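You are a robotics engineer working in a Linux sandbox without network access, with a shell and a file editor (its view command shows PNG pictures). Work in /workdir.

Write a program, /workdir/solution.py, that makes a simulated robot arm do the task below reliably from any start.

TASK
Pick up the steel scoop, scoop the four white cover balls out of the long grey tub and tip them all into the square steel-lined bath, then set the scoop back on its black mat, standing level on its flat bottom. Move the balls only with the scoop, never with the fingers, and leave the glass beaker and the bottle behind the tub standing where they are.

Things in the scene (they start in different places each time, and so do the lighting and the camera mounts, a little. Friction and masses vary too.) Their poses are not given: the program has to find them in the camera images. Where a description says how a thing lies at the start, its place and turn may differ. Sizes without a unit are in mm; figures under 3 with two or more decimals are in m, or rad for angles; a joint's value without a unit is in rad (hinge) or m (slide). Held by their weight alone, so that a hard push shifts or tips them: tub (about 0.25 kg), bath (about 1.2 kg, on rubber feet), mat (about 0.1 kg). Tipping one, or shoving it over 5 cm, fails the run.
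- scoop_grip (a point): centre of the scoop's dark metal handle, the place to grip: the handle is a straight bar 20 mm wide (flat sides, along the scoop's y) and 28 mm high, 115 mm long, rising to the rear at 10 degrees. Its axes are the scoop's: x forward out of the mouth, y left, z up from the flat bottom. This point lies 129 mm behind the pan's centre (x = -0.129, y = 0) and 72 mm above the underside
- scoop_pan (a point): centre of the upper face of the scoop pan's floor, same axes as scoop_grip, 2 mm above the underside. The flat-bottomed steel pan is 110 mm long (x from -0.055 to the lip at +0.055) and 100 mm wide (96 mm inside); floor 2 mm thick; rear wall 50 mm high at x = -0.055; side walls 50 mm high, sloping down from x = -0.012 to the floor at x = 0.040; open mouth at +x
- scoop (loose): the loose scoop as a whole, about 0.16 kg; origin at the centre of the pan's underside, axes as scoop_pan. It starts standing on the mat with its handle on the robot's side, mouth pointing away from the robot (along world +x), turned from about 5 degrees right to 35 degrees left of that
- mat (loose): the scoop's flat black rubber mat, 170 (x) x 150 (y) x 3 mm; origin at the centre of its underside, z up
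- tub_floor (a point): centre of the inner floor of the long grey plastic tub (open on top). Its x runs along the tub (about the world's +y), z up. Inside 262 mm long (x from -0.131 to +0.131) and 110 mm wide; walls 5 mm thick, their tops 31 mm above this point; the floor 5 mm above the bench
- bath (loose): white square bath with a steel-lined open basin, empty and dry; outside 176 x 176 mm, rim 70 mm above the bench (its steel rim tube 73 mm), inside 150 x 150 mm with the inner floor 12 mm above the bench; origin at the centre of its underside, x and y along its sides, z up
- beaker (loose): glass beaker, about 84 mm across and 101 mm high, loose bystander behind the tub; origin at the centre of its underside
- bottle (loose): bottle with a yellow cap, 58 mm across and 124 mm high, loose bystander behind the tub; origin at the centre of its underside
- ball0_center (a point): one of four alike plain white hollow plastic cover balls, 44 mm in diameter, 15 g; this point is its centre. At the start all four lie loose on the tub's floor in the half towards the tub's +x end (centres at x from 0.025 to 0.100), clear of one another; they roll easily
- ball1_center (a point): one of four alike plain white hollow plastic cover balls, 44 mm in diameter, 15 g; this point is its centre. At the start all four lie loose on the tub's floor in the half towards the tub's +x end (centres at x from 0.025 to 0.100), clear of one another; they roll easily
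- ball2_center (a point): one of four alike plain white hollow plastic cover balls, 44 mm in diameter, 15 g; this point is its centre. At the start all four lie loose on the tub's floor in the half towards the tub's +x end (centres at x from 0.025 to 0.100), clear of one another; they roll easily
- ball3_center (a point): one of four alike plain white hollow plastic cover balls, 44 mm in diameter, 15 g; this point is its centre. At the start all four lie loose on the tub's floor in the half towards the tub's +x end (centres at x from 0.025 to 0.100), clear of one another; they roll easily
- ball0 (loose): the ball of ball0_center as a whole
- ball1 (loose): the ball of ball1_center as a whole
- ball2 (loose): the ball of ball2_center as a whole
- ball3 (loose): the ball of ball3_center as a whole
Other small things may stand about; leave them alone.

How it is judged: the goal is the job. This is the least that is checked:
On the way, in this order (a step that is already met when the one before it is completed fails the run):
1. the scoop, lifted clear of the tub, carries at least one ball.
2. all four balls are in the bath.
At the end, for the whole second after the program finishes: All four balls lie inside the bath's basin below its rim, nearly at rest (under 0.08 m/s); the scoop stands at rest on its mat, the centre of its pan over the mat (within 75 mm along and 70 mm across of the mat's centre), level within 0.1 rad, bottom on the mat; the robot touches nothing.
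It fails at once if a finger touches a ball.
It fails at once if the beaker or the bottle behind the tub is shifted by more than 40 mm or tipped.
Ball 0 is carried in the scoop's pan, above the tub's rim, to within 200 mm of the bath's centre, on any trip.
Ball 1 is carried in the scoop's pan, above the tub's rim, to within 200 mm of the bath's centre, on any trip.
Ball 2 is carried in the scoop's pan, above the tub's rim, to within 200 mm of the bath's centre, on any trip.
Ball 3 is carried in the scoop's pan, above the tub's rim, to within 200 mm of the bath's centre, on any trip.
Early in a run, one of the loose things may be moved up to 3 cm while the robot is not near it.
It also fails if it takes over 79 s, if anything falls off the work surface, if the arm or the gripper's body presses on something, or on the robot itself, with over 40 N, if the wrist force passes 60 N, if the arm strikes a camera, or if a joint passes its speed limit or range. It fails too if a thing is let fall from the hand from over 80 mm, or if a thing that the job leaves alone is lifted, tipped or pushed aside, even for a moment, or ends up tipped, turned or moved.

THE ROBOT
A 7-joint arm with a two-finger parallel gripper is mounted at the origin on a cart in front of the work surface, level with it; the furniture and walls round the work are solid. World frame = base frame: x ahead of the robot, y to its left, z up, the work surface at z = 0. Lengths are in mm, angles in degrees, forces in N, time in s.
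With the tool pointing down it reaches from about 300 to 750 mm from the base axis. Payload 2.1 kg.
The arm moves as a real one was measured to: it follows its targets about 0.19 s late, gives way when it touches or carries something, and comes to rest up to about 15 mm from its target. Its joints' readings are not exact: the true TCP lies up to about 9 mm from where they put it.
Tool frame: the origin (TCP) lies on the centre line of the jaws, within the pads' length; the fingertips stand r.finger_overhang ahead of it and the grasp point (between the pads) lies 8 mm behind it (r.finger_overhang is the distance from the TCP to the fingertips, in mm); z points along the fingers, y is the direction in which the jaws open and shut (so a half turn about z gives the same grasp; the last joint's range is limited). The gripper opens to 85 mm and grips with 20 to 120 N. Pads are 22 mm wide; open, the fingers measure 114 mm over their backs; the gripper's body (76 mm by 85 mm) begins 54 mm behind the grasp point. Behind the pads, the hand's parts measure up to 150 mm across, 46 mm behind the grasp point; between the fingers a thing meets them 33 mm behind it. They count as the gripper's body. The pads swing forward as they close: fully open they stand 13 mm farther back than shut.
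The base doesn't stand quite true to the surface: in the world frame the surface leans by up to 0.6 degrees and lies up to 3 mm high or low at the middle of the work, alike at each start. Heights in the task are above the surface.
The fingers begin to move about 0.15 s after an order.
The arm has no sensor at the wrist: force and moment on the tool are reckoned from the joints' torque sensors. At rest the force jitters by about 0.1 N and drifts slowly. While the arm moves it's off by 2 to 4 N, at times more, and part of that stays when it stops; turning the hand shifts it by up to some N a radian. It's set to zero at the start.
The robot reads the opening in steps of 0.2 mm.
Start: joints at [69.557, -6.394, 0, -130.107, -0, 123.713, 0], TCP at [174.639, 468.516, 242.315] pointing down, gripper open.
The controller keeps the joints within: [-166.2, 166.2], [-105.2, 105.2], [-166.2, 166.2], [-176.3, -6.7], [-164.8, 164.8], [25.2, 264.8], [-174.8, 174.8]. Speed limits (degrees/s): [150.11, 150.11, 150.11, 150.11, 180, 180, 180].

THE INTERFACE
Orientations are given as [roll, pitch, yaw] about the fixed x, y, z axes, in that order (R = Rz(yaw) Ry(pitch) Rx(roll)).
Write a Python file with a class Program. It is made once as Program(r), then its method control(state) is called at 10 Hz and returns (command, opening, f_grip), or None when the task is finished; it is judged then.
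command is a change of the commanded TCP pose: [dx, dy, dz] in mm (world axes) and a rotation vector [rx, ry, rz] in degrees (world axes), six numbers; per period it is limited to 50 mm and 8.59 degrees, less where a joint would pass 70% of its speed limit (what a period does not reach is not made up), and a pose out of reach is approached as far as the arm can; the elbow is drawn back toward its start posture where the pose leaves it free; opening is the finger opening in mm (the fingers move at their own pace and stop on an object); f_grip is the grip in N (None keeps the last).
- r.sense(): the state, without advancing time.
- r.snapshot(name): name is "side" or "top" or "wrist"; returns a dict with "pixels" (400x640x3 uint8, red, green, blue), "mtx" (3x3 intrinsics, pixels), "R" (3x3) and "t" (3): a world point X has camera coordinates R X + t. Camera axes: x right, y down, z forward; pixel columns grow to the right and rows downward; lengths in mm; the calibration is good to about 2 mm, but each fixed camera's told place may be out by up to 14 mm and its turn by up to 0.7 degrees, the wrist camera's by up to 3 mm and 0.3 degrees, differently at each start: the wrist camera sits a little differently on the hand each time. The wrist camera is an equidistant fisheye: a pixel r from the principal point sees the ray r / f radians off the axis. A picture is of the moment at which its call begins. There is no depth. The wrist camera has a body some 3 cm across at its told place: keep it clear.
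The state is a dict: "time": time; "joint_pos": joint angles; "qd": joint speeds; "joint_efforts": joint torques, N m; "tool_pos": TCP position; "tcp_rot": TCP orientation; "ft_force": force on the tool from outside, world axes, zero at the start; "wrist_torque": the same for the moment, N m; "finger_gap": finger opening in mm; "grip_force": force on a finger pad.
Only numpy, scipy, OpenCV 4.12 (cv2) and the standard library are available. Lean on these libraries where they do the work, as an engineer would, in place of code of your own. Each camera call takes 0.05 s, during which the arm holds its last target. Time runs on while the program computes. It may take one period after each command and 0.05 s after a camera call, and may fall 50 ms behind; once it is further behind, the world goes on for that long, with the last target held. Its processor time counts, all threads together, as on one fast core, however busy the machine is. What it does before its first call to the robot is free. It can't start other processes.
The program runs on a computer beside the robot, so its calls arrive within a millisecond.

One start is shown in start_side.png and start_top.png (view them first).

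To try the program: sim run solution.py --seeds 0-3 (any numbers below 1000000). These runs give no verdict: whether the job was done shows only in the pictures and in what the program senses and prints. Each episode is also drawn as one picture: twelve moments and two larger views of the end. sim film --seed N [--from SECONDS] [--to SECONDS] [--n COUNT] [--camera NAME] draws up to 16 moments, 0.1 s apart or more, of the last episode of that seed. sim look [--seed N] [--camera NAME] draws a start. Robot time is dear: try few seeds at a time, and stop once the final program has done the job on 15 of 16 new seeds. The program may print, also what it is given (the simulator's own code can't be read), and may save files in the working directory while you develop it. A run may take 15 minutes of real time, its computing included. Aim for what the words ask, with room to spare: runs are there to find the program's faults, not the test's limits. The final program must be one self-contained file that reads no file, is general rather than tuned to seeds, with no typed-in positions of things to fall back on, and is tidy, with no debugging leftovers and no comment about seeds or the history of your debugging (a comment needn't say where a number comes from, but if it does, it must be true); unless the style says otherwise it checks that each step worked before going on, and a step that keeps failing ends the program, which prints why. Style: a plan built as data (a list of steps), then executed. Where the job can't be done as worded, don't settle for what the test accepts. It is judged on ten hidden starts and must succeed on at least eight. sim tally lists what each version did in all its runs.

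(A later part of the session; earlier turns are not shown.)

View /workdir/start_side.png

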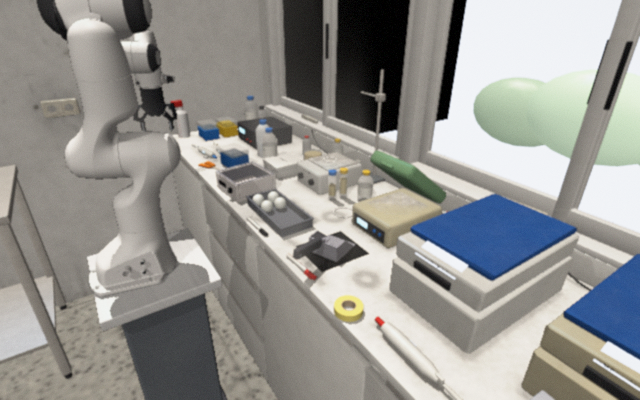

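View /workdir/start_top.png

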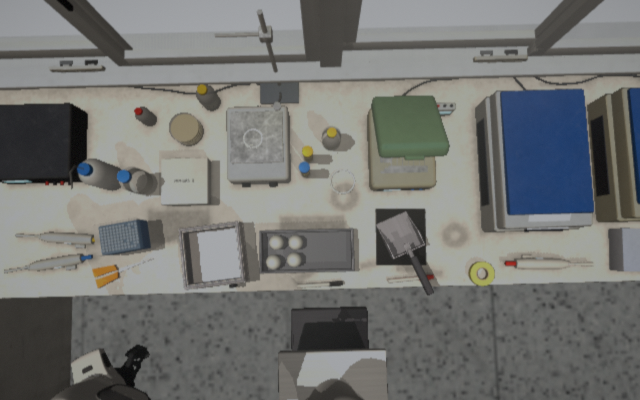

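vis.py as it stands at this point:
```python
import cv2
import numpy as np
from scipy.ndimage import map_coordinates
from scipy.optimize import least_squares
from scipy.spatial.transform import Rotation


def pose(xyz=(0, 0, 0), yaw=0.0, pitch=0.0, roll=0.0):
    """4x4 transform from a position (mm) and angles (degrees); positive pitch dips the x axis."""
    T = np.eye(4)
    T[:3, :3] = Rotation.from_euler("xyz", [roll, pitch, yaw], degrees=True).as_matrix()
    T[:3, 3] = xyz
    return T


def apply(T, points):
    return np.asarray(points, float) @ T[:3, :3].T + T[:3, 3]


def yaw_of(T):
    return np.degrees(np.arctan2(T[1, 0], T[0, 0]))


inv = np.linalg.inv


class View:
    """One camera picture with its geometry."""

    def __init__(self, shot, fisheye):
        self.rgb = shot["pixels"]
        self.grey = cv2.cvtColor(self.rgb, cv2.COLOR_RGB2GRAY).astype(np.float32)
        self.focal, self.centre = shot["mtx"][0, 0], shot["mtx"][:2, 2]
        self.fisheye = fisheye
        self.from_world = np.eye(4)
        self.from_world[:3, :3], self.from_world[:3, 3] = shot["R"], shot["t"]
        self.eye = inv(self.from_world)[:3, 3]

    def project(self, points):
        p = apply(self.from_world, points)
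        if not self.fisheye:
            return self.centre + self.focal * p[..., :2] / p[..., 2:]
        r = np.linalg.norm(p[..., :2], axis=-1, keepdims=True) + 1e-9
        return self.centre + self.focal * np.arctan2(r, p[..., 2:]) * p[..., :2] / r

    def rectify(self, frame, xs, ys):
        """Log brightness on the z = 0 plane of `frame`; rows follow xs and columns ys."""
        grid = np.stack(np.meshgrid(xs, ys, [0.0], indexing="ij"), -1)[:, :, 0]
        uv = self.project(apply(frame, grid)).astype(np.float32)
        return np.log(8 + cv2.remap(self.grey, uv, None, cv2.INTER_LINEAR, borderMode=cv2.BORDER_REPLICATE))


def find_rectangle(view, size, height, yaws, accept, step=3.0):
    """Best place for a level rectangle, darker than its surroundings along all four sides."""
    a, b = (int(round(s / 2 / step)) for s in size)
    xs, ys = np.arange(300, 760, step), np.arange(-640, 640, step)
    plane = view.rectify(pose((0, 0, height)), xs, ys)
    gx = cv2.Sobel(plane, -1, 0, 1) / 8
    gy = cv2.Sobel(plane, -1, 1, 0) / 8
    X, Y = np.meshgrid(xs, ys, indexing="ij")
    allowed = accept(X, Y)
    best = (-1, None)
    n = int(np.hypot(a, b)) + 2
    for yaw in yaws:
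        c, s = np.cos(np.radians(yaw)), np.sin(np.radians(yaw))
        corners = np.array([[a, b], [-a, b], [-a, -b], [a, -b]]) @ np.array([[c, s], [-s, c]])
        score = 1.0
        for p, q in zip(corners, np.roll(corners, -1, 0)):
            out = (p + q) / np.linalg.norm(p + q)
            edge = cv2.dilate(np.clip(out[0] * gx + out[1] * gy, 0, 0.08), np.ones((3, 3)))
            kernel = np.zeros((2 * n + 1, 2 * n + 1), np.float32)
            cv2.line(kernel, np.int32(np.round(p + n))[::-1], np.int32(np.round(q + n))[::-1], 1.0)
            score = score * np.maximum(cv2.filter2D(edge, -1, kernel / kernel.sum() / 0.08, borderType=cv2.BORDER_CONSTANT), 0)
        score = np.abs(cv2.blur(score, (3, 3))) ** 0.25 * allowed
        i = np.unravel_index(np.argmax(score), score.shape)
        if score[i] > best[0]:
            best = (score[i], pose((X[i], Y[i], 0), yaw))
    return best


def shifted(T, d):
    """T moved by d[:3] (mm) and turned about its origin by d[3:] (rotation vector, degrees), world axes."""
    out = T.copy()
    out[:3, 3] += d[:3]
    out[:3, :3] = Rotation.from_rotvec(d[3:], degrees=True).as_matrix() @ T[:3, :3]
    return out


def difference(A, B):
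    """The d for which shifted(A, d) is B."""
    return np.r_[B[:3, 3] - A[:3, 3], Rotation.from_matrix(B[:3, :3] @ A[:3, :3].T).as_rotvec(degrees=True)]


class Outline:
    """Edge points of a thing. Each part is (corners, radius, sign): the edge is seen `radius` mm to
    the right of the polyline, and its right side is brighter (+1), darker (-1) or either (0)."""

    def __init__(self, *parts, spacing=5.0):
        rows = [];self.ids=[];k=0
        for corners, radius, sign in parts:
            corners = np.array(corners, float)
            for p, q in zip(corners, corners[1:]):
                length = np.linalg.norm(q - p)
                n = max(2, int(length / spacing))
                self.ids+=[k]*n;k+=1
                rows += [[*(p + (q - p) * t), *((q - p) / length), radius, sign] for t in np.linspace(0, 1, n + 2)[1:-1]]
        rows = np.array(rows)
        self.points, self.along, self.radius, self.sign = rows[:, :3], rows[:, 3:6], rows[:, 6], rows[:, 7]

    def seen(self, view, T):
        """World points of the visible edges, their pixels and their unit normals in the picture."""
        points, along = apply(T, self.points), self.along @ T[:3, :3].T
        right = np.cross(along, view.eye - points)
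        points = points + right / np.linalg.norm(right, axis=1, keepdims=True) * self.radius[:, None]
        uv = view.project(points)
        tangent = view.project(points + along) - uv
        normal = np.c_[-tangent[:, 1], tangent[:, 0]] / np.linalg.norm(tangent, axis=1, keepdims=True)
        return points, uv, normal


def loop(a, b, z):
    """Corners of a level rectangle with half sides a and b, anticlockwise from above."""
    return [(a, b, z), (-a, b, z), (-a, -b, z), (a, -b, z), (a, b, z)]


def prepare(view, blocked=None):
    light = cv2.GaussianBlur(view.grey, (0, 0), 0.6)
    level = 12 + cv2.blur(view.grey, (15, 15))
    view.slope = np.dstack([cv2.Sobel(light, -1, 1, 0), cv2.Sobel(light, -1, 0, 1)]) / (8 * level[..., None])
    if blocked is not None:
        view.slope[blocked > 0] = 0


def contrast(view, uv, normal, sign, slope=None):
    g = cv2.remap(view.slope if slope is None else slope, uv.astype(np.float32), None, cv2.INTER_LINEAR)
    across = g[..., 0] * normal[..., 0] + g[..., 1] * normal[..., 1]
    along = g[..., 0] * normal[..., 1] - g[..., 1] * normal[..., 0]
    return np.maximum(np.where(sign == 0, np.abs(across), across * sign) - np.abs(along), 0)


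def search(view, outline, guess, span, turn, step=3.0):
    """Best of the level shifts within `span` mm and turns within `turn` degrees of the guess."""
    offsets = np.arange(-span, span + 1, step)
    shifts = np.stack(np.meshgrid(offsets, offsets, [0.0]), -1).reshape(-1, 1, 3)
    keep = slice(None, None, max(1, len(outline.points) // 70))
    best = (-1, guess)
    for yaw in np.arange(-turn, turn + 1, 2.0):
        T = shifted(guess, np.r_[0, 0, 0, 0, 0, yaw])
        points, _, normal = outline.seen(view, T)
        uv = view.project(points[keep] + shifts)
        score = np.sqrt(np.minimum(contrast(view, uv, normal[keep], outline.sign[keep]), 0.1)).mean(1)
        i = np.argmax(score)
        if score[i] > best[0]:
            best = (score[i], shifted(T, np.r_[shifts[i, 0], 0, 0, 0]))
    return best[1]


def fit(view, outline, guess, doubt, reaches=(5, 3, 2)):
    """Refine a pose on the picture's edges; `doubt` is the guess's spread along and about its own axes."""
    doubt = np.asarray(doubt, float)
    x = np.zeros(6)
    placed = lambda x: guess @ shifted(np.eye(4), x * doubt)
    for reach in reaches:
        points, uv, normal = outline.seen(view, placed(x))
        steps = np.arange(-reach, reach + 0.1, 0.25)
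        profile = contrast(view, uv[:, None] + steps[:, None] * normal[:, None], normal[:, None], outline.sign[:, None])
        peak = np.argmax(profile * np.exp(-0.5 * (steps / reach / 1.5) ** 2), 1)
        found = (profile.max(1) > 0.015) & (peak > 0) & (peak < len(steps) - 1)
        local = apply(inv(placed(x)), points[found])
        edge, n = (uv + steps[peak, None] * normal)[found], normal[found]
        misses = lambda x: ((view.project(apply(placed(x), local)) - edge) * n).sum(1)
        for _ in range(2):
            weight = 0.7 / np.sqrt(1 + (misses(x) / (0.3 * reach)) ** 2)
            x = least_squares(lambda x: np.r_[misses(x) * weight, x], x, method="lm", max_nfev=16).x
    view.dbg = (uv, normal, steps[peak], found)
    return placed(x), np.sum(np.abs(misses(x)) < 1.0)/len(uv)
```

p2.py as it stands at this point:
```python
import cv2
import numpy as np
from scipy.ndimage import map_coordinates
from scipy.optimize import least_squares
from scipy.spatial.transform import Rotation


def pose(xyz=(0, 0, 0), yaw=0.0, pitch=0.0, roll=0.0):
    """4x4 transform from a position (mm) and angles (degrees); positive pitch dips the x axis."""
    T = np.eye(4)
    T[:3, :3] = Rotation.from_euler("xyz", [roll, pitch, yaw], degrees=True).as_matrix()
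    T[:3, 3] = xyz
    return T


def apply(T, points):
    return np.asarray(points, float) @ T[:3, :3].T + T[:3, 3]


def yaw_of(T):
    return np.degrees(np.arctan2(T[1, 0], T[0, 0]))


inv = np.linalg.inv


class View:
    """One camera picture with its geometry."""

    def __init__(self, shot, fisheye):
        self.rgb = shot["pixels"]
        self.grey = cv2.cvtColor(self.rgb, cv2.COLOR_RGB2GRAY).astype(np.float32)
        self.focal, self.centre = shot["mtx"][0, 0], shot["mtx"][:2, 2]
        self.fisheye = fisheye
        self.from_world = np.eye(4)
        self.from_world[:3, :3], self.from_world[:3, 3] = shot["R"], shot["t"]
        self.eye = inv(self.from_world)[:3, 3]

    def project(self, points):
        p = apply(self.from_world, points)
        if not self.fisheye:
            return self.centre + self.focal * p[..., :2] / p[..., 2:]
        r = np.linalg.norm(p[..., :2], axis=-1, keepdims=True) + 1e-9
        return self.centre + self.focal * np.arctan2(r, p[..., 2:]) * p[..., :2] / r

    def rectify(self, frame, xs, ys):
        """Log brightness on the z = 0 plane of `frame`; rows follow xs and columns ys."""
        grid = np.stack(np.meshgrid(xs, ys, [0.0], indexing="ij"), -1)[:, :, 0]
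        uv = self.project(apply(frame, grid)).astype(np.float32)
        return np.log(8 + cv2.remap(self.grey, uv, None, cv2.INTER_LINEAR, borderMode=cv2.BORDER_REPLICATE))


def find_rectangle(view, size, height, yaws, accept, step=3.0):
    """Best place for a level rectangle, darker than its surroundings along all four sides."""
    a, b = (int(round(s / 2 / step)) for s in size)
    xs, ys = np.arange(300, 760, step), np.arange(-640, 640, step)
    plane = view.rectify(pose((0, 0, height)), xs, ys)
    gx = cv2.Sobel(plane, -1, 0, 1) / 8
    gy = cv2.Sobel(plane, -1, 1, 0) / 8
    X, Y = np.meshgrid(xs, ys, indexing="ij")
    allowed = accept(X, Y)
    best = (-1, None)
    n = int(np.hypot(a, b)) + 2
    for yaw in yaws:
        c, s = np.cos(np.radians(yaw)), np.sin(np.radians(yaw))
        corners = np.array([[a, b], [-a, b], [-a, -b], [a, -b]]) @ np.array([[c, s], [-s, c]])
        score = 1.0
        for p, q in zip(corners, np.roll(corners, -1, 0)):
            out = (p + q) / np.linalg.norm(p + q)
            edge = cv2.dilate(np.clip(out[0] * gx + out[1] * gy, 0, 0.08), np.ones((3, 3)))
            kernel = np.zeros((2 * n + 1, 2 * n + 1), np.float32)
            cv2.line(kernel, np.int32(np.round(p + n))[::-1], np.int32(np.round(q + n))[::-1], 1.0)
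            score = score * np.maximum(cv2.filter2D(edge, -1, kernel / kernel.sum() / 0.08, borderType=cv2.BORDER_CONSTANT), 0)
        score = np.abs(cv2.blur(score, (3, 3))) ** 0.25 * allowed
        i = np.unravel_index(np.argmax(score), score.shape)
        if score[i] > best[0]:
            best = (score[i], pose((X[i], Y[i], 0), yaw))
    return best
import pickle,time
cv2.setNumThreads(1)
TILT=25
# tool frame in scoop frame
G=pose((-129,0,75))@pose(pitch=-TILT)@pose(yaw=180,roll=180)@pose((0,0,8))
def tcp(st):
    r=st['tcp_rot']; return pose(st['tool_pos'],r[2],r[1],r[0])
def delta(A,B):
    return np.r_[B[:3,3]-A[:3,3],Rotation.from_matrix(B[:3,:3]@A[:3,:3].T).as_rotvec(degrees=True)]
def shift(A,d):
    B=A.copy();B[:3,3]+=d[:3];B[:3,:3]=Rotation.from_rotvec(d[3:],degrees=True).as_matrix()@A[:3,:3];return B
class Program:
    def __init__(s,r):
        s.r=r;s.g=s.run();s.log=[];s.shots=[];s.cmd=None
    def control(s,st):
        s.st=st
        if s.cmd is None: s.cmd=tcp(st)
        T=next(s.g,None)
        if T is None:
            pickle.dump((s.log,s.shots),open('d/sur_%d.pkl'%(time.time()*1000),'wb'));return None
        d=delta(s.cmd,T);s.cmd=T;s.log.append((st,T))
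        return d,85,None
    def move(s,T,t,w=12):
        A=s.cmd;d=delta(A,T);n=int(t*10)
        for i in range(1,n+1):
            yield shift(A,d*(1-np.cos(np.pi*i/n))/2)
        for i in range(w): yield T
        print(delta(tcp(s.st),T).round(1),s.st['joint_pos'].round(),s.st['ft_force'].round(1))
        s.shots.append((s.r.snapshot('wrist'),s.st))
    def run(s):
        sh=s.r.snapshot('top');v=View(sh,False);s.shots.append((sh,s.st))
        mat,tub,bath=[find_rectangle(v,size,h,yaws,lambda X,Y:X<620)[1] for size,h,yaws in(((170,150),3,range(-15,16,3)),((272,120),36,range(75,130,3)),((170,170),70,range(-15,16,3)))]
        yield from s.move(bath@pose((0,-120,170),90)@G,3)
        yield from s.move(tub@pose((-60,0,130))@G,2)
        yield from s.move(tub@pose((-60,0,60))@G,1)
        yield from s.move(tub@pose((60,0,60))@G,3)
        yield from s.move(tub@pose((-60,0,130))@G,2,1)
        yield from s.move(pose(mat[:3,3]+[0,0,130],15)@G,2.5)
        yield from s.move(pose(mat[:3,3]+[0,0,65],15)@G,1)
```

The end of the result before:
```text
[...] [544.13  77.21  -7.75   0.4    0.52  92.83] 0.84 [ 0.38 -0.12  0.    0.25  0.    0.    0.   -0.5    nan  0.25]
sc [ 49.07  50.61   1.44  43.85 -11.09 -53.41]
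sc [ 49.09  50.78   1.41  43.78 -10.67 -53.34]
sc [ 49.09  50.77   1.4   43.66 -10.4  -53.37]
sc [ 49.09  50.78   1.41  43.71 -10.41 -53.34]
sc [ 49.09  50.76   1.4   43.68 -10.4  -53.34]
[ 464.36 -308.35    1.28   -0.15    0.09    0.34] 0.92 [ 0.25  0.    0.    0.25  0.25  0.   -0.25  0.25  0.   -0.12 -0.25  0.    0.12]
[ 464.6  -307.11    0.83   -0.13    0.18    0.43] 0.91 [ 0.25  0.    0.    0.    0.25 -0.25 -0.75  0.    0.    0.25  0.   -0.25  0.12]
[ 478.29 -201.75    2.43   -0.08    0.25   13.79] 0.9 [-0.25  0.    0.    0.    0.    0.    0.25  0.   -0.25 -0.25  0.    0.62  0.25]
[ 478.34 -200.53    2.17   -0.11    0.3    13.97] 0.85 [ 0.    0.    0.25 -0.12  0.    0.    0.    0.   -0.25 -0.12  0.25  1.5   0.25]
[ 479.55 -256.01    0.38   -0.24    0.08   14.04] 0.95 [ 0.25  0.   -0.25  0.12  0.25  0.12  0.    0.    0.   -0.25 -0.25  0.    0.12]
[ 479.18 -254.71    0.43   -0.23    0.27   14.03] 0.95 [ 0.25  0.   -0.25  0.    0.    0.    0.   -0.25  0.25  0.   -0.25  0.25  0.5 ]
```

```bash
cd /workdir; cat > solution.py <<'E'
"""Scoop four balls from the tub into the bath and put the scoop back on its mat.

The top camera finds the things roughly; the wrist camera then fits their outlines, and that of
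the held scoop, so that errors of the joints and of the camera mount largely cancel.
The job is the list PLAN at the end of the file. Lengths are in mm, angles in degrees.
"""
from collections import namedtuple

import cv2
import numpy as np
from numpy.linalg import inv, norm
from scipy.interpolate import PchipInterpolator
from scipy.optimize import least_squares
from scipy.spatial.transform import Rotation

cv2.setNumThreads(1)

PERIOD = 0.1
BALLS = 4
BALL_RADIUS = 22.0
TUB_FLOOR = 5.0
TUB_HALF_LENGTH = 131.0
BATH_FLOOR = 12.0
HANDLE_WIDTH = 20.0
OPEN = 70.0
GRIP_FORCE = 120.0
LAST_TRIP_START = 49.0  # s; a later trip would leave no time to put the scoop back


class StepFailed(Exception):
    """A step's check did not hold."""


def require(condition, complaint):
    if not condition:
        raise StepFailed(complaint)


# ---------------------------------------------------------------- poses

def pose(x=0.0, y=0.0, z=0.0, roll=0.0, pitch=0.0, yaw=0.0):
    """4x4 transform; a positive pitch dips the x axis."""
    T = np.eye(4)
    T[:3, :3] = Rotation.from_euler("xyz", [roll, pitch, yaw], degrees=True).as_matrix()
    T[:3, 3] = x, y, z
    return T


def coordinates(T):
    """The six arguments of pose() that give T."""
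    return np.r_[T[:3, 3], Rotation.from_matrix(T[:3, :3]).as_euler("xyz", degrees=True)]


def levelled(T):
    return pose(*T[:3, 3], yaw=coordinates(T)[5])


def apply(T, points):
    return np.asarray(points, float) @ T[:3, :3].T + T[:3, 3]


def shifted(T, d):
    """T moved by d[:3] and turned about its origin by the rotation vector d[3:], in world axes."""
    out = T.copy()
    out[:3, 3] += d[:3]
    out[:3, :3] = Rotation.from_rotvec(d[3:], degrees=True).as_matrix() @ T[:3, :3]
    return out


def difference(A, B):
    """The d for which shifted(A, d) is B."""
    turn = Rotation.from_matrix(B[:3, :3] @ A[:3, :3].T)
    return np.r_[B[:3, 3] - A[:3, 3], turn.as_rotvec(degrees=True)]


# Frames on the scoop. The hand leans back, with its camera towards the mouth, to see the whole pan.
LIP = pose(x=55)
GRIP = pose(x=-129, z=72)
GRASP = GRIP @ pose(z=3, pitch=-25) @ pose(roll=180, yaw=180) @ pose(z=8)


# ---------------------------------------------------------------- shapes

class Outline:
    """Edge points of a thing, from parts (corners, radius, sign): the edge is seen `radius` to the
    right of the polyline, and its right side is brighter (+1), darker (-1) or either (0)."""

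    def __init__(self, *parts, spacing=5.0):
        rows = []
        for corners, radius, sign in parts:
            corners = np.array(corners, float)
            for p, q in zip(corners, corners[1:]):
                length = norm(q - p)
                places = np.linspace(0, 1, int(length / spacing) + 2)[1:-1]
                rows += [[*(p + (q - p) * t), *((q - p) / length), radius, sign] for t in places]
        rows = np.array(rows)
        self.points, self.along = rows[:, :3], rows[:, 3:6]
        self.radius, self.sign = rows[:, 6], rows[:, 7]

    def seen(self, view, T):
        """World points of the edges, their pixels and their unit normals in the picture."""
        points, along = apply(T, self.points), self.along @ T[:3, :3].T
        right = np.cross(along, view.eye - points)
        points = points + right / norm(right, axis=1, keepdims=True) * self.radius[:, None]
        uv = view.project(points)
        tangent = view.project(points + along) - uv
        return points, uv, np.c_[-tangent[:, 1], tangent[:, 0]] / norm(tangent, axis=1, keepdims=True)


def far_sides(a, b, z):
    """The right, far and left sides of a level rectangle with half sides a and b."""
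    return [(-a, -b, z), (a, -b, z), (a, b, z), (-a, b, z)]


def near_side(a, b, z):
    return [(-a, b, z), (-a, -b, z)]


PAN_LIP = [(42, -50, 2), (55, -50, 2), (55, 50, 2), (42, 50, 2)]
PAN_RIM = [(43.7, 49, 2), (-10.4, 49, 50.8), (-53.4, 49, 50.8),
           (-53.4, -49, 50.8), (-10.4, -49, 50.8), (43.7, -49, 2)]
PAN_HULL = PAN_LIP + PAN_RIM + near_side(55, 50, 0)
HANDLE_HULL = [(x, y, z) for x, z in ((-50, 50), (-150, 90)) for y in (-12, 12)]
FINGERS_HULL = [(x, y, z) for x, z in ((-105, 60), (-105, 110), (-160, 110)) for y in (-45, 45)]

SCOOP = Outline((PAN_LIP, 0, -1), (PAN_RIM, 1.4, -1), (PAN_RIM[1:5], -1.4, 1),
                ([(-76, 5, 71.7), (-160, 5, 86.5)], 5, 0),
                ([(-160, -5, 86.5), (-76, -5, 71.7)], 5, 0), spacing=4)
HELD_SCOOP = Outline((PAN_LIP, 0, 0), (PAN_RIM, 1.4, 0), (PAN_RIM[1:5], -1.4, 1), spacing=3)
MAT = Outline((far_sides(85, 75, 3), 0, 1), (near_side(85, 75, 3), 0, 1))
TUB = Outline((far_sides(135.5, 60, 33.5), 2.5, 1), (far_sides(131, 55, 35.5), 0, 1),
              (far_sides(131, 55, TUB_FLOOR), 0, -1), (near_side(135.5, 60, 33.5), 2.5, 0))
BATH = Outline((far_sides(75, 75, 70), 0, 1), (far_sides(75, 75, BATH_FLOOR), 0, -1),
               (near_side(82, 82, 70), -3, -1), (near_side(88, 88, 70), 0, -1))


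# ---------------------------------------------------------------- vision

class View:
    """One camera picture with its geometry."""

    def __init__(self, robot, camera):
        shot = robot.snapshot(camera)
        self.fisheye = camera == "wrist"
        self.focal, self.centre = shot["mtx"][0, 0], shot["mtx"][:2, 2]
        self.from_world = np.eye(4)
        self.from_world[:3, :3], self.from_world[:3, 3] = shot["R"], shot["t"]
        self.eye = inv(self.from_world)[:3, 3]
        self.grey = cv2.cvtColor(shot["pixels"], cv2.COLOR_RGB2GRAY).astype(np.float32)
        smooth = cv2.GaussianBlur(self.grey, (0, 0), 0.6)
        level = 8 * (12 + cv2.blur(self.grey, (15, 15)))
        self.slope = np.dstack([cv2.Sobel(smooth, -1, 1, 0) / level, cv2.Sobel(smooth, -1, 0, 1) / level])
        self.clear = np.ones_like(self.grey)

    def project(self, points):
        p = apply(self.from_world, points)
        if not self.fisheye:
            return self.centre + self.focal * p[..., :2] / p[..., 2:]
        r = np.hypot(p[..., :1], p[..., 1:2]) + 1e-9
        return self.centre + self.focal * np.arctan2(r, p[..., 2:]) * p[..., :2] / r

    @staticmethod
    def sample(image, uv):
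        return cv2.remap(image, uv.astype(np.float32), None, cv2.INTER_LINEAR)

    def hide(self, points):
        """Ignore the part of the picture that the convex hull of these world points covers."""
        hull = cv2.convexHull(np.int32(np.round(self.project(points))))
        cv2.fillConvexPoly(self.clear, hull, 0)
        cv2.polylines(self.clear, [hull], True, 0, 9)
        self.slope *= self.clear[..., None]

    def contrast(self, uv, normal, sign):
        """Strength of an edge with the given normal and sign at the pixels uv."""
        g = self.sample(self.slope, uv)
        across = g[..., 0] * normal[..., 0] + g[..., 1] * normal[..., 1]
        along = g[..., 0] * normal[..., 1] - g[..., 1] * normal[..., 0]
        return np.maximum(np.where(sign == 0, np.abs(across), across * sign) - np.abs(along), 0)


def find_rectangle(view, size, height, yaws, taken=(), dark=False, step=3.0):
    """Search the arm's working strip for a level rectangle whose four sides darken inwards."""
    X, Y = np.meshgrid(np.arange(270, 780, step), np.arange(-660, 660, step), indexing="ij")
    uv = view.project(np.dstack([X, Y, np.full_like(X, height)]))
    plane = np.log(8 + view.sample(view.grey, uv))
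    gx, gy = cv2.Sobel(plane, -1, 0, 1) / 8, cv2.Sobel(plane, -1, 1, 0) / 8
    weight = (X < 650) * 1.0
    for other in taken:
        weight *= np.hypot(X - other[0, 3], Y - other[1, 3]) > 130
    half = np.array(size) / 2 / step
    if dark:
        inside = cv2.blur(plane, tuple(np.int32(2 * half[::-1])))
        weight *= np.clip((np.percentile(plane, 75) - inside) / 0.4, 0, 1)
    n = int(norm(half)) + 2
    best = (0.0, None)
    for yaw in yaws:
        corners = (half * [[1, 1], [-1, 1], [-1, -1], [1, -1]]) @ pose(yaw=yaw)[:2, :2].T
        score = 1.0
        for p, q in zip(corners, np.roll(corners, -1, 0)):
            out = (p + q) / norm(p + q)
            edge = np.clip((out[0] * gx + out[1] * gy) / 0.08, 0, 1).astype(np.float32)
            line = np.zeros((2 * n + 1, 2 * n + 1), np.float32)
            cv2.line(line, np.int32(np.round(p + n))[::-1], np.int32(np.round(q + n))[::-1], 1.0)
            score = score * cv2.filter2D(cv2.dilate(edge, None), -1, line / line.sum(),
                                         borderType=cv2.BORDER_CONSTANT)
        score = np.abs(cv2.blur(score, (3, 3))) ** 0.25 * weight
        i = np.unravel_index(np.argmax(score), score.shape)
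        if score[i] > best[0]:
            best = (score[i], pose(X[i], Y[i], yaw=yaw))
    return best[1] if best[0] > 0.55 else None


def search(view, outline, guess, span, turn, step=3.0):
    """Best of the level shifts within `span` and the turns within `turn` of the guess."""
    offsets = np.arange(-span, span + 1, step)
    shifts = np.stack(np.meshgrid(offsets, offsets, [0.0]), -1).reshape(-1, 1, 3)
    some = slice(None, None, max(1, len(outline.points) // 80))
    best = (-1.0, guess)
    for yaw in np.arange(-turn, turn + 1, 2.0):
        T = guess @ pose(yaw=yaw)
        points, _, normal = outline.seen(view, T)
        strength = view.contrast(view.project(points[some] + shifts), normal[some], outline.sign[some])
        score = np.sqrt(np.minimum(strength, 0.1)).mean(1)
        i = np.argmax(score)
        if score[i] > best[0]:
            best = (score[i], pose(*shifts[i, 0]) @ T)
    return best[1]


def fit(view, outline, guess, doubt, pivot=np.eye(4)):
    """Refine a pose on the picture's edges. `doubt` is the guess's spread along and about the axes
    of `pivot`, a frame on the thing. Returns the pose and the share of the visible outline matched."""
    base, back = guess @ pivot, inv(pivot)

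    def placed(x):
        return base @ pose(*(x * doubt)) @ back

    def misses(x):
        return ((view.project(apply(placed(x), local)) - edge) * across).sum(1)

    x = np.zeros(6)
    for reach in (4, 3, 2):
        points, uv, normal = outline.seen(view, placed(x))
        steps = np.arange(-reach, reach + 0.1, 0.25)
        profile = view.contrast(uv[:, None] + steps[:, None] * normal[:, None], normal[:, None],
                                outline.sign[:, None])
        peak = np.argmax(profile * np.exp(-0.5 * (steps / reach / 1.5) ** 2), 1)
        visible = view.sample(view.clear, uv[:, None])[:, 0] > 0.99
        found = visible & (profile.max(1) > 0.012) & (peak > 0) & (peak < len(steps) - 1)
        if found.sum() < 12:
            return guess, 0.0
        local = apply(inv(placed(x)), points[found])
        edge, across = (uv + steps[peak, None] * normal)[found], normal[found]
        for _ in range(2):
            weight = 0.7 / np.hypot(1, misses(x) / (0.3 * reach))
            x = least_squares(lambda x: np.r_[misses(x) * weight, x], x, method="lm", max_nfev=3).x
    return placed(x), np.sum(np.abs(misses(x)) < 1.0) / visible.sum()


def ball_scores(view, frame, floor, half_length, half_width):
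    """Places on a floor, in `frame`, with the share of a ball's contour that shows round each."""
    xs, ys = (np.arange(BALL_RADIUS - 6 - h, h - BALL_RADIUS + 6.1, 1.5) for h in (half_length, half_width))
    places = np.stack(np.meshgrid(xs, ys, [floor + BALL_RADIUS]), -1).reshape(-1, 3)
    centres = apply(frame, places)
    ray = (centres - view.eye) / norm(centres - view.eye, axis=1, keepdims=True)
    u = np.cross(ray, frame[:3, 1])
    u /= norm(u, axis=1, keepdims=True)
    angles = np.linspace(0, 2 * np.pi, 36, endpoint=False)[:, None]
    ring = np.cos(angles) * u[:, None] + np.sin(angles) * np.cross(ray, u)[:, None]
    uv = view.project(centres[:, None] + BALL_RADIUS * ring)
    normal = uv - view.project(centres)[:, None]
    normal /= norm(normal, axis=2, keepdims=True)
    g = view.sample(view.slope, uv)
    size = norm(g, axis=2)
    alignment = np.abs((g * normal).sum(2)) / (size + 1e-6)
    return places, (alignment ** 12 * np.minimum(size / 0.02, 1)).mean(1)


def find_balls(view, frame, floor, half_length, half_width):
    """Centres, in `frame`, of the balls that lie on its floor."""
    places, score = ball_scores(view, frame, floor, half_length, half_width)
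    balls = []
    while len(balls) < BALLS and score.max() > 0.45:
        balls.append(places[np.argmax(score)])
        score[norm(places - balls[-1], axis=1) < 1.6 * BALL_RADIUS] = 0
    return balls


# ---------------------------------------------------------------- motion

class Arm:
    """Leads the scoop's lip (real, or imagined before the grasp) along paths.

    Joint friction and load leave the arm off its target, so the command is trimmed by PI feedback
    on the gap between the measured pose and a lagging copy of the wanted one.
    The moves are generators that yield once per control period.
    """
    LAG = 0.35  # share of the way to its target that the arm covers in a period
    P_GAIN, I_GAIN = 0.5, 0.3
    MAX_ERROR = np.array([5, 5, 5, 1.5, 1.5, 1.5])
    MAX_TRIM = np.array([20, 20, 20, 4, 4, 4])

    def __init__(self, state):
        self.update(state)
        self.wanted = self.expected = self.commanded = self.tool
        self.lip_in_tool = inv(GRASP) @ LIP
        self.trim = np.zeros(6)
        self.feedback = True
        self.opening = OPEN

    def update(self, state):
        self.state = state
        self.tool = pose(*state["tool_pos"], *state["tcp_rot"])

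    @property
    def lip(self):
        return self.tool @ self.lip_in_tool

    @property
    def scoop(self):
        return self.lip @ inv(LIP)

    def command(self):
        error = np.clip(difference(self.tool, self.expected), -self.MAX_ERROR, self.MAX_ERROR)
        error *= self.feedback
        self.trim = np.clip(self.trim + self.I_GAIN * error, -self.MAX_TRIM, self.MAX_TRIM)
        change = difference(self.commanded, shifted(self.wanted, self.trim + self.P_GAIN * error))
        change /= max(1, norm(change[:3]) / 48, norm(change[3:]) / 8.4)
        self.commanded = shifted(self.commanded, change)
        self.expected = shifted(self.expected, self.LAG * difference(self.expected, self.wanted))
        return change, self.opening, GRIP_FORCE

    def follow(self, path, seconds, feedback=True):
        """Lead the lip along path(t), t from 0 to seconds."""
        self.feedback = feedback
        for t in np.linspace(0, seconds, int(np.ceil(seconds / PERIOD)) + 1)[1:]:
            self.wanted = path(t) @ inv(self.lip_in_tool)
            yield

    def trace(self, frame, rows, feedback=True):
        """Pass smoothly through rows of (seconds from the row before, x, z, pitch) in `frame`."""
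        start = coordinates(inv(frame) @ self.wanted @ self.lip_in_tool)
        knots = [start] + [(x, 0, z, 0, pitch, 0) for _, x, z, pitch in rows]
        times = np.cumsum([0] + [row[0] for row in rows])
        curve = PchipInterpolator(np.r_[-1, times, times[-1] + 1], [knots[0], *knots, knots[-1]])
        yield from self.follow(lambda t: frame @ pose(*curve(t)), times[-1], feedback)

    def swing(self, goal):
        """Travel to a lip pose on an arc about the base, turning the way the last joint allows."""
        def polar(T):
            x, y, z, roll, pitch, yaw = coordinates(T)
            return np.array([np.hypot(x, y), np.arctan2(y, x), z, roll, pitch, (yaw + 60) % 360 - 60])

        def path(t):
            radius, azimuth, *rest = a + (b - a) * (1 - np.cos(np.pi * t / seconds)) / 2
            return pose(radius * np.cos(azimuth), radius * np.sin(azimuth), *rest)

        start = self.wanted @ self.lip_in_tool
        a, b = polar(start), polar(goal)
        seconds = max(0.6 + norm(goal[:3, 3] - start[:3, 3]) / 300, norm(b[3:] - a[3:]) / 52)
        yield from self.follow(path, seconds, feedback=False)

    def wait(self, seconds, feedback=True):
        self.feedback = feedback
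        for _ in range(round(seconds / PERIOD)):
            yield

    def settle(self, tolerance, patience=1.5):
        """Wait until the lip is within `tolerance` of where it is wanted."""
        for _ in range(round(patience / PERIOD)):
            yield from self.wait(PERIOD)
            error = difference(self.lip, self.wanted @ self.lip_in_tool)
            if norm(error[:3]) < tolerance and norm(error[3:]) < tolerance / 2:
                return
        require(norm(error[:3]) < 4 * tolerance, f"the arm stays {norm(error[:3]):.0f} mm off its target")


# ---------------------------------------------------------------- the job

STANDING = np.array([10, 10, 5, 0.5, 0.5, 3])  # doubt about a thing that stands on the bench
LOOK_ASIDE = pose(z=220) @ pose(roll=30) @ pose(z=-220)  # swings the pan out of the camera's way


class Job:
    """What is known of the scene, and the steps that the plan is made of."""

    def __init__(self, robot, state):
        self.robot = robot
        self.arm = Arm(state)
        self.mat = self.tub = self.bath = self.scoop = None
        self.holding = False
        self.in_tub = []
        self.delivered = 0

    def look(self):
        self.arm.update(self.robot.sense())
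        return View(self.robot, "wrist")

    def look_past_scoop(self):
        """A wrist picture without the held scoop; renews the scoop's pose in the hand on the way."""
        view = self.look()
        self.measure_hold(view, [0.3, 0.2, 0.3, 0.2, 1.0, 0.2])
        for hull in (PAN_HULL, HANDLE_HULL, FINGERS_HULL):
            view.hide(apply(self.arm.scoop, hull))
        return view

    def measure_hold(self, view, doubt):
        gap = self.arm.state["finger_gap"]
        require(abs(gap - HANDLE_WIDTH) < 4, f"the fingers are {gap:.0f} mm apart, not on the handle")
        scoop, match = fit(view, HELD_SCOOP, self.arm.scoop, doubt, GRIP)
        require(match > 0.35, "the scoop is not seen where the hand should hold it")
        self.arm.lip_in_tool = inv(self.arm.tool) @ scoop @ LIP

    @staticmethod
    def locate(view, name, outline, guess, span, turn):
        found, match = fit(view, outline, search(view, outline, guess, span, turn), STANDING)
        require(match > 0.45, f"the wrist camera does not find the {name}")
        return found

    def survey(self):
        yield
        view = View(self.robot, "top")
        self.mat = find_rectangle(view, (170, 150), 3, range(-18, 19, 3), dark=True)
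        require(self.mat is not None, "the top camera does not find the mat")
        self.tub = find_rectangle(view, (272, 120), 36, range(72, 133, 3), [self.mat])
        require(self.tub is not None, "the top camera does not find the tub")
        self.bath = find_rectangle(view, (170, 170), 70, range(72, 109, 3), [self.mat, self.tub])
        require(self.bath is not None, "the top camera does not find the bath")

    def find_scoop(self):
        yield from self.arm.swing(pose(*self.mat[:2, 3], 140, yaw=15) @ LIP)
        yield from self.arm.wait(0.4)
        view = self.look()
        self.mat = self.locate(view, "mat", MAT, self.mat, 66, 6)
        self.scoop = self.locate(view, "scoop", SCOOP, pose(*self.mat[:3, 3], yaw=15) @ pose(z=4), 48, 28)

    def grasp(self):
        self.arm.opening = OPEN
        self.arm.lip_in_tool = inv(GRASP) @ LIP
        yield from self.arm.trace(self.scoop @ LIP, [(1.0, 0, 55, 0)])
        yield from self.arm.settle(4)
        self.scoop = self.locate(self.look(), "scoop", SCOOP, self.scoop, 33, 4)
        yield from self.arm.trace(self.scoop @ LIP, [(0.5, 0, 35, 0), (0.8, 0, 0, 0)])
        yield from self.arm.settle(2)
        self.arm.opening = 0.0
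        yield from self.arm.wait(1.1, feedback=False)
        view = self.look()
        self.scoop, _ = fit(view, SCOOP, search(view, SCOOP, self.scoop, 9, 2, 1.5), [5, 5, 2, 1, 1, 2])
        self.arm.lip_in_tool = inv(self.arm.tool) @ self.scoop @ LIP
        self.measure_hold(view, [0.3, 0.2, 0.3, 0.2, 0.2, 0.2])
        self.holding = True

    def lift_scoop(self):
        yield from self.arm.trace(levelled(self.scoop) @ LIP, [(1.0, 0, 140, 0)], feedback=False)
        self.measure_hold(self.look(), [0.3, 0.2, 0.3, 0.2, 2.0, 0.2])

    def inspect_bath(self):
        yield from self.arm.swing(levelled(self.bath) @ pose(x=-25, z=135, pitch=10) @ LOOK_ASIDE @ LIP)
        yield from self.arm.wait(0.4)
        view = self.look_past_scoop()
        self.bath = self.locate(view, "bath", BATH, self.bath, 66, 6)
        self.delivered = len(find_balls(view, self.bath, BATH_FLOOR, 75, 75))

    def inspect_tub(self):
        yield from self.arm.swing(levelled(self.tub) @ pose(x=-25, z=115) @ LOOK_ASIDE @ LIP)
        yield from self.arm.wait(0.4)
        view = self.look_past_scoop()
        self.tub = self.locate(view, "tub", TUB, self.tub, 66, 6)
        self.in_tub = find_balls(view, self.tub, TUB_FLOOR, TUB_HALF_LENGTH, 55)
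        require(self.in_tub, "no ball is seen in the tub")

    def refine_tub(self):
        tub, match = fit(self.look_past_scoop(), TUB, self.tub, [0.5, 2, 1.5, 0.2, 0.1, 0.3])
        require(match > 0.3, "the tub is not seen beside the pan")
        self.tub = tub

    def enter_tub(self):
        x = np.clip(min(ball[0] for ball in self.in_tub) - BALL_RADIUS - 20, -45, 20)
        yield from self.arm.trace(self.tub, [(1.1, x, 100, 12), (0.8, x, 48, 16)])
        yield from self.arm.settle(2)
        self.refine_tub()
        yield from self.arm.trace(self.tub, [(0.9, x, 14, 16)])
        yield from self.arm.settle(1.5)
        self.refine_tub()
        self.entry = x

    def scoop_balls(self):
        end = TUB_HALF_LENGTH - 9
        z = TUB_FLOOR
        yield from self.arm.trace(self.tub, [(0.8, self.entry + 20, z + 1, 14), (2.0, end - 25, z, 9), (1.0, end, z, 7)])
        yield from self.arm.wait(0.3)
        self.look()
        yield from self.arm.trace(self.tub, [(0.8, end, z + 3, 0), (0.9, end - 2, z + 27, -11), (1.2, end - 15, 125, -12)])
        yield from self.arm.wait(0.3)
        self.in_pan = len(find_balls(self.look(), self.arm.scoop, 2, 55, 48))
        require(self.in_pan, "the scoop came up empty")

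    def pour(self):
        yield from self.arm.swing(self.bath @ pose(x=-20, z=125, pitch=-12))
        yield from self.arm.settle(4)
        self.look()
        yield from self.arm.trace(self.bath, [(0.9, -20, 85, 0), (0.9, -20, 74, 9), (0.8, -20, 66, 22)])
        yield from self.arm.wait(0.7)
        yield from self.arm.trace(self.bath, [(0.7, -20, 115, 18)])
        require(not find_balls(self.look(), self.arm.scoop, 2, 55, 48), "a ball stays in the pan")

    def put_back(self):
        place = self.scoop.copy()
        place[:2, 3] = self.mat[:2, 3]
        yield from self.arm.swing(place @ pose(z=130) @ LIP)
        self.look_past_scoop()
        yield from self.arm.trace(place @ LIP, [(1.2, 0, 8, 0)])
        yield from self.arm.settle(2)
        yield from self.arm.trace(place @ LIP, [(0.7, 0, -1, 0)])
        yield from self.arm.wait(0.4)
        self.look()
        self.scoop = place

    def release(self):
        self.arm.opening = OPEN
        self.holding = False
        yield from self.arm.wait(0.9, feedback=False)
        yield from self.arm.trace(self.scoop @ LIP, [(1.1, 0, 90, 0)])
        yield from self.arm.wait(0.3)
        scoop = self.locate(self.look(), "scoop", SCOOP, self.scoop, 15, 4)
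        require(norm(scoop[:2, 3] - self.mat[:2, 3]) < 40, "the scoop stands off the mat's middle")


Step = namedtuple("Step", "action tries", defaults=[1])
PLAN = [Step(getattr(Job, n)) for n in "survey find_scoop grasp lift_scoop inspect_bath inspect_tub enter_tub scoop_balls pour inspect_bath put_back release".split()]


class Program:
    def __init__(self, r):
        self.robot = r
        self.job = self.steps = None

    def execute(self, plan):
        for step in plan:
            try:
                yield from step.action(self.job)
            except StepFailed as failure:
                print(step.action.__name__, failure)
                return

    def control(self, state):
        if self.job is None:
            self.job = Job(self.robot, state)
            self.steps = self.execute(PLAN)
        self.job.arm.update(state)
        for _ in self.steps:
            return self.job.arm.command()
        return None
E
cat > tail.py <<'E'

# ---- development logging
import pickle, time as _t, traceback
np.set_printoptions(precision=1, suppress=True, linewidth=200)
_L = dict(ticks=[], shots=[], fits=[], balls=[])
_fit, _fb, _P = fit, find_balls, Program
_cur = {}
def _name(o): return [k for k, v in globals().items() if v is o][0]
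def fit(view, outline, guess, doubt, pivot=np.eye(4)):
    T, m = _fit(view, outline, guess, doubt, pivot)
    _L['fits'].append((len(_L['shots'])-1, _name(outline), guess, T, m, doubt))
    if _V: print('%.1f' % _cur['t'], _name(outline), coordinates(T), 'd', coordinates(inv(guess) @ T), '%.2f' % m)
    return T, m
def find_balls(view, frame, *a):
    b = _fb(view, frame, *a)
    p, s = ball_scores(view, frame, *a) if 0 else (0, 0)
    _L['balls'].append((len(_L['shots'])-1, frame, a, b))
    if _V: print('%.1f' % _cur['t'], 'balls', a, [x[:2].tolist() for x in b])
    return b
class _R:
    def __init__(s, r): s.r = r
    def sense(s): return s.r.sense()
    def snapshot(s, n):
        st = s.r.sense(); sh = s.r.snapshot(n); _L['shots'].append((n, sh, st, _cur['step'](), _cur['job']().arm.scoop)); return sh
class Program(_P):
    def __init__(s, r):
        super().__init__(_R(r)); _cur['job'] = lambda: s.job; _cur['step'] = s.where
    def where(s):
        g, n = s.steps, []
        while g is not None and hasattr(g, 'gi_code'):
            n.append(g.gi_code.co_name); g = g.gi_yieldfrom
        return '/'.join(x for x in n if x not in ('execute', 'attempt'))
    def control(s, st):
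        _cur['t'] = st['time']
        try: out = super().control(st)
        except Exception: print(traceback.format_exc()); out = None
        a = s.job.arm
        _L['ticks'].append(dict(st=st, step=s.where(), lip=a.lip, want=a.wanted @ a.lip_in_tool, exp=a.expected @ a.lip_in_tool, trim=a.trim, tub=s.job.tub, bath=s.job.bath, mat=s.job.mat, lit=a.lip_in_tool))
        if out is None:
            f = 'd/run_%d.pkl' % (_t.time() * 1000 % 1e9); pickle.dump(_L, open(f, 'wb')); print(f)
        return out
E
cat > dev.sh <<'E'
(cat solution.py; echo "_V=${2:-1}"; cat tail.py) > dev.py; sim run dev.py --seeds $1
E
sh dev.sh 0
```

```text
seed 0: ran (48.87 s, 1.82 s of it while the program computed)
  peaks (forces smoothed over 0.04 s; joint_speed as a share of its limit): {'wrist_N': 6.65, 'joint_speed': 0.41}
  printed:
    6.0 MAT [ 458.6 -297.6   -4.4   -0.     0.3   -5.5] d [-0.3 -0.6 -4.4 -0.   0.3  0.5] 0.95
    6.0 SCOOP [ 464.6 -308.7    1.3   -0.1    0.2    0.4] d [-0.1  0.9  1.6 -0.1  0.2  1.4] 0.89
    7.9 SCOOP [ 464.6 -306.3    1.5   -0.3    0.3    0.6] d [ 0.1 -0.6  0.2 -0.2  0.1  0.2] 0.90
    10.5 SCOOP [ 464.5 -306.6    0.8   -0.1    0.4    1.6] d [-0.1 -0.2 -0.7  0.2  0.1 -0.9] 0.87
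    10.5 HELD_SCOOP [ 464.5 -306.7    0.9   -0.1    0.4    1.6] d [-0.  -0.1  0.1 -0.  -0.  -0. ] 0.89
    11.5 HELD_SCOOP [ 474.1 -322.1  120.    -1.3    0.2    1.7] d [-0.4 -0.2 -0.6 -0.   0.3 -0.1] 0.84
    15.1 HELD_SCOOP [370.5 336.5 160.8  29.5  10.8  92.4] d [ 0.  -0.2 -0.3 -0.1  0.1 -0.1] 0.71
    15.1 BATH [481.3 357.9  -2.6   0.3   0.3  94. ] d [ 0.8 -1.4 -2.6  0.3  0.3 -1. ] 0.93
    15.1 balls (12.0, 75, 75) []
    17.5 HELD_SCOOP [454.7  19.5 144.9  30.    0.  110.5] d [ 0.2  0.3  0.1 -0.  -0.   0.1] 0.77
    17.5 TUB [542.8  66.4  -1.1   0.5  -0.4 112.2] d [ 0.5 -0.  -1.1  0.5 -0.4 -0.8] 0.70
    17.5 balls (5.0, 131.0, 55) [[92.0, 30.0], [35.0, 22.5], [96.5, -27.0], [39.5, -27.0]]
    20.9 HELD_SCOOP [565.   10.7  63.3   0.5  15.4 112.3] d [ 0.  -0.2  0.3  0.  -0.2 -0.1] 0.79
    20.9 TUB [544.2  67.   -0.9   0.5  -0.4 112.2] d [-0.  -1.4  0.3  0.   0.  -0. ] 0.68
    23.4 HELD_SCOOP [568.9  11.2  27.7   0.5  15.6 112.1] d [-0.  -0.   0.1  0.  -0.1 -0. ] 0.84
    23.4 TUB [544.2  67.   -0.4   0.5  -0.4 112. ] d [ 0.  -0.   0.4 -0.   0.  -0.2] 0.72
    30.9 balls (2, 55, 48) [[12.0, -17.0], [13.5, 26.5], [-22.5, 31.0], [-30.0, -26.0]]
    37.0 balls (2, 55, 48) []
    38.5 HELD_SCOOP [375.2 325.5 157.6  28.9  11.7  94.5] d [-1.9 -0.7 -3.3  0.   1.4 -0.3] 0.74
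    38.5 BATH [481.4 357.4  -2.9   0.4   0.5  94. ] d [-0.5 -0.1 -0.3  0.1  0.1  0. ] 0.89
    38.5 balls (12.0, 75, 75) [[-8.0, -0.5], [-33.5, -53.0], [-56.0, -11.0], [19.0, 47.5]]
    41.7 HELD_SCOOP [ 462.3 -281.5  126.6    1.9    2.4    3.6] d [-0.2 -0.4 -0.3 -0.   0.1 -0.2] 0.81
    47.5 SCOOP [ 458.9 -295.9    2.2   -0.3    0.4    1.8] d [ 0.2 -1.3  1.4 -0.2  0.   0.2] 0.87
    d/run_214090303.pkl
seed 0 drawn, picture: /workdir/pics/film_12_0.png
1 run
```

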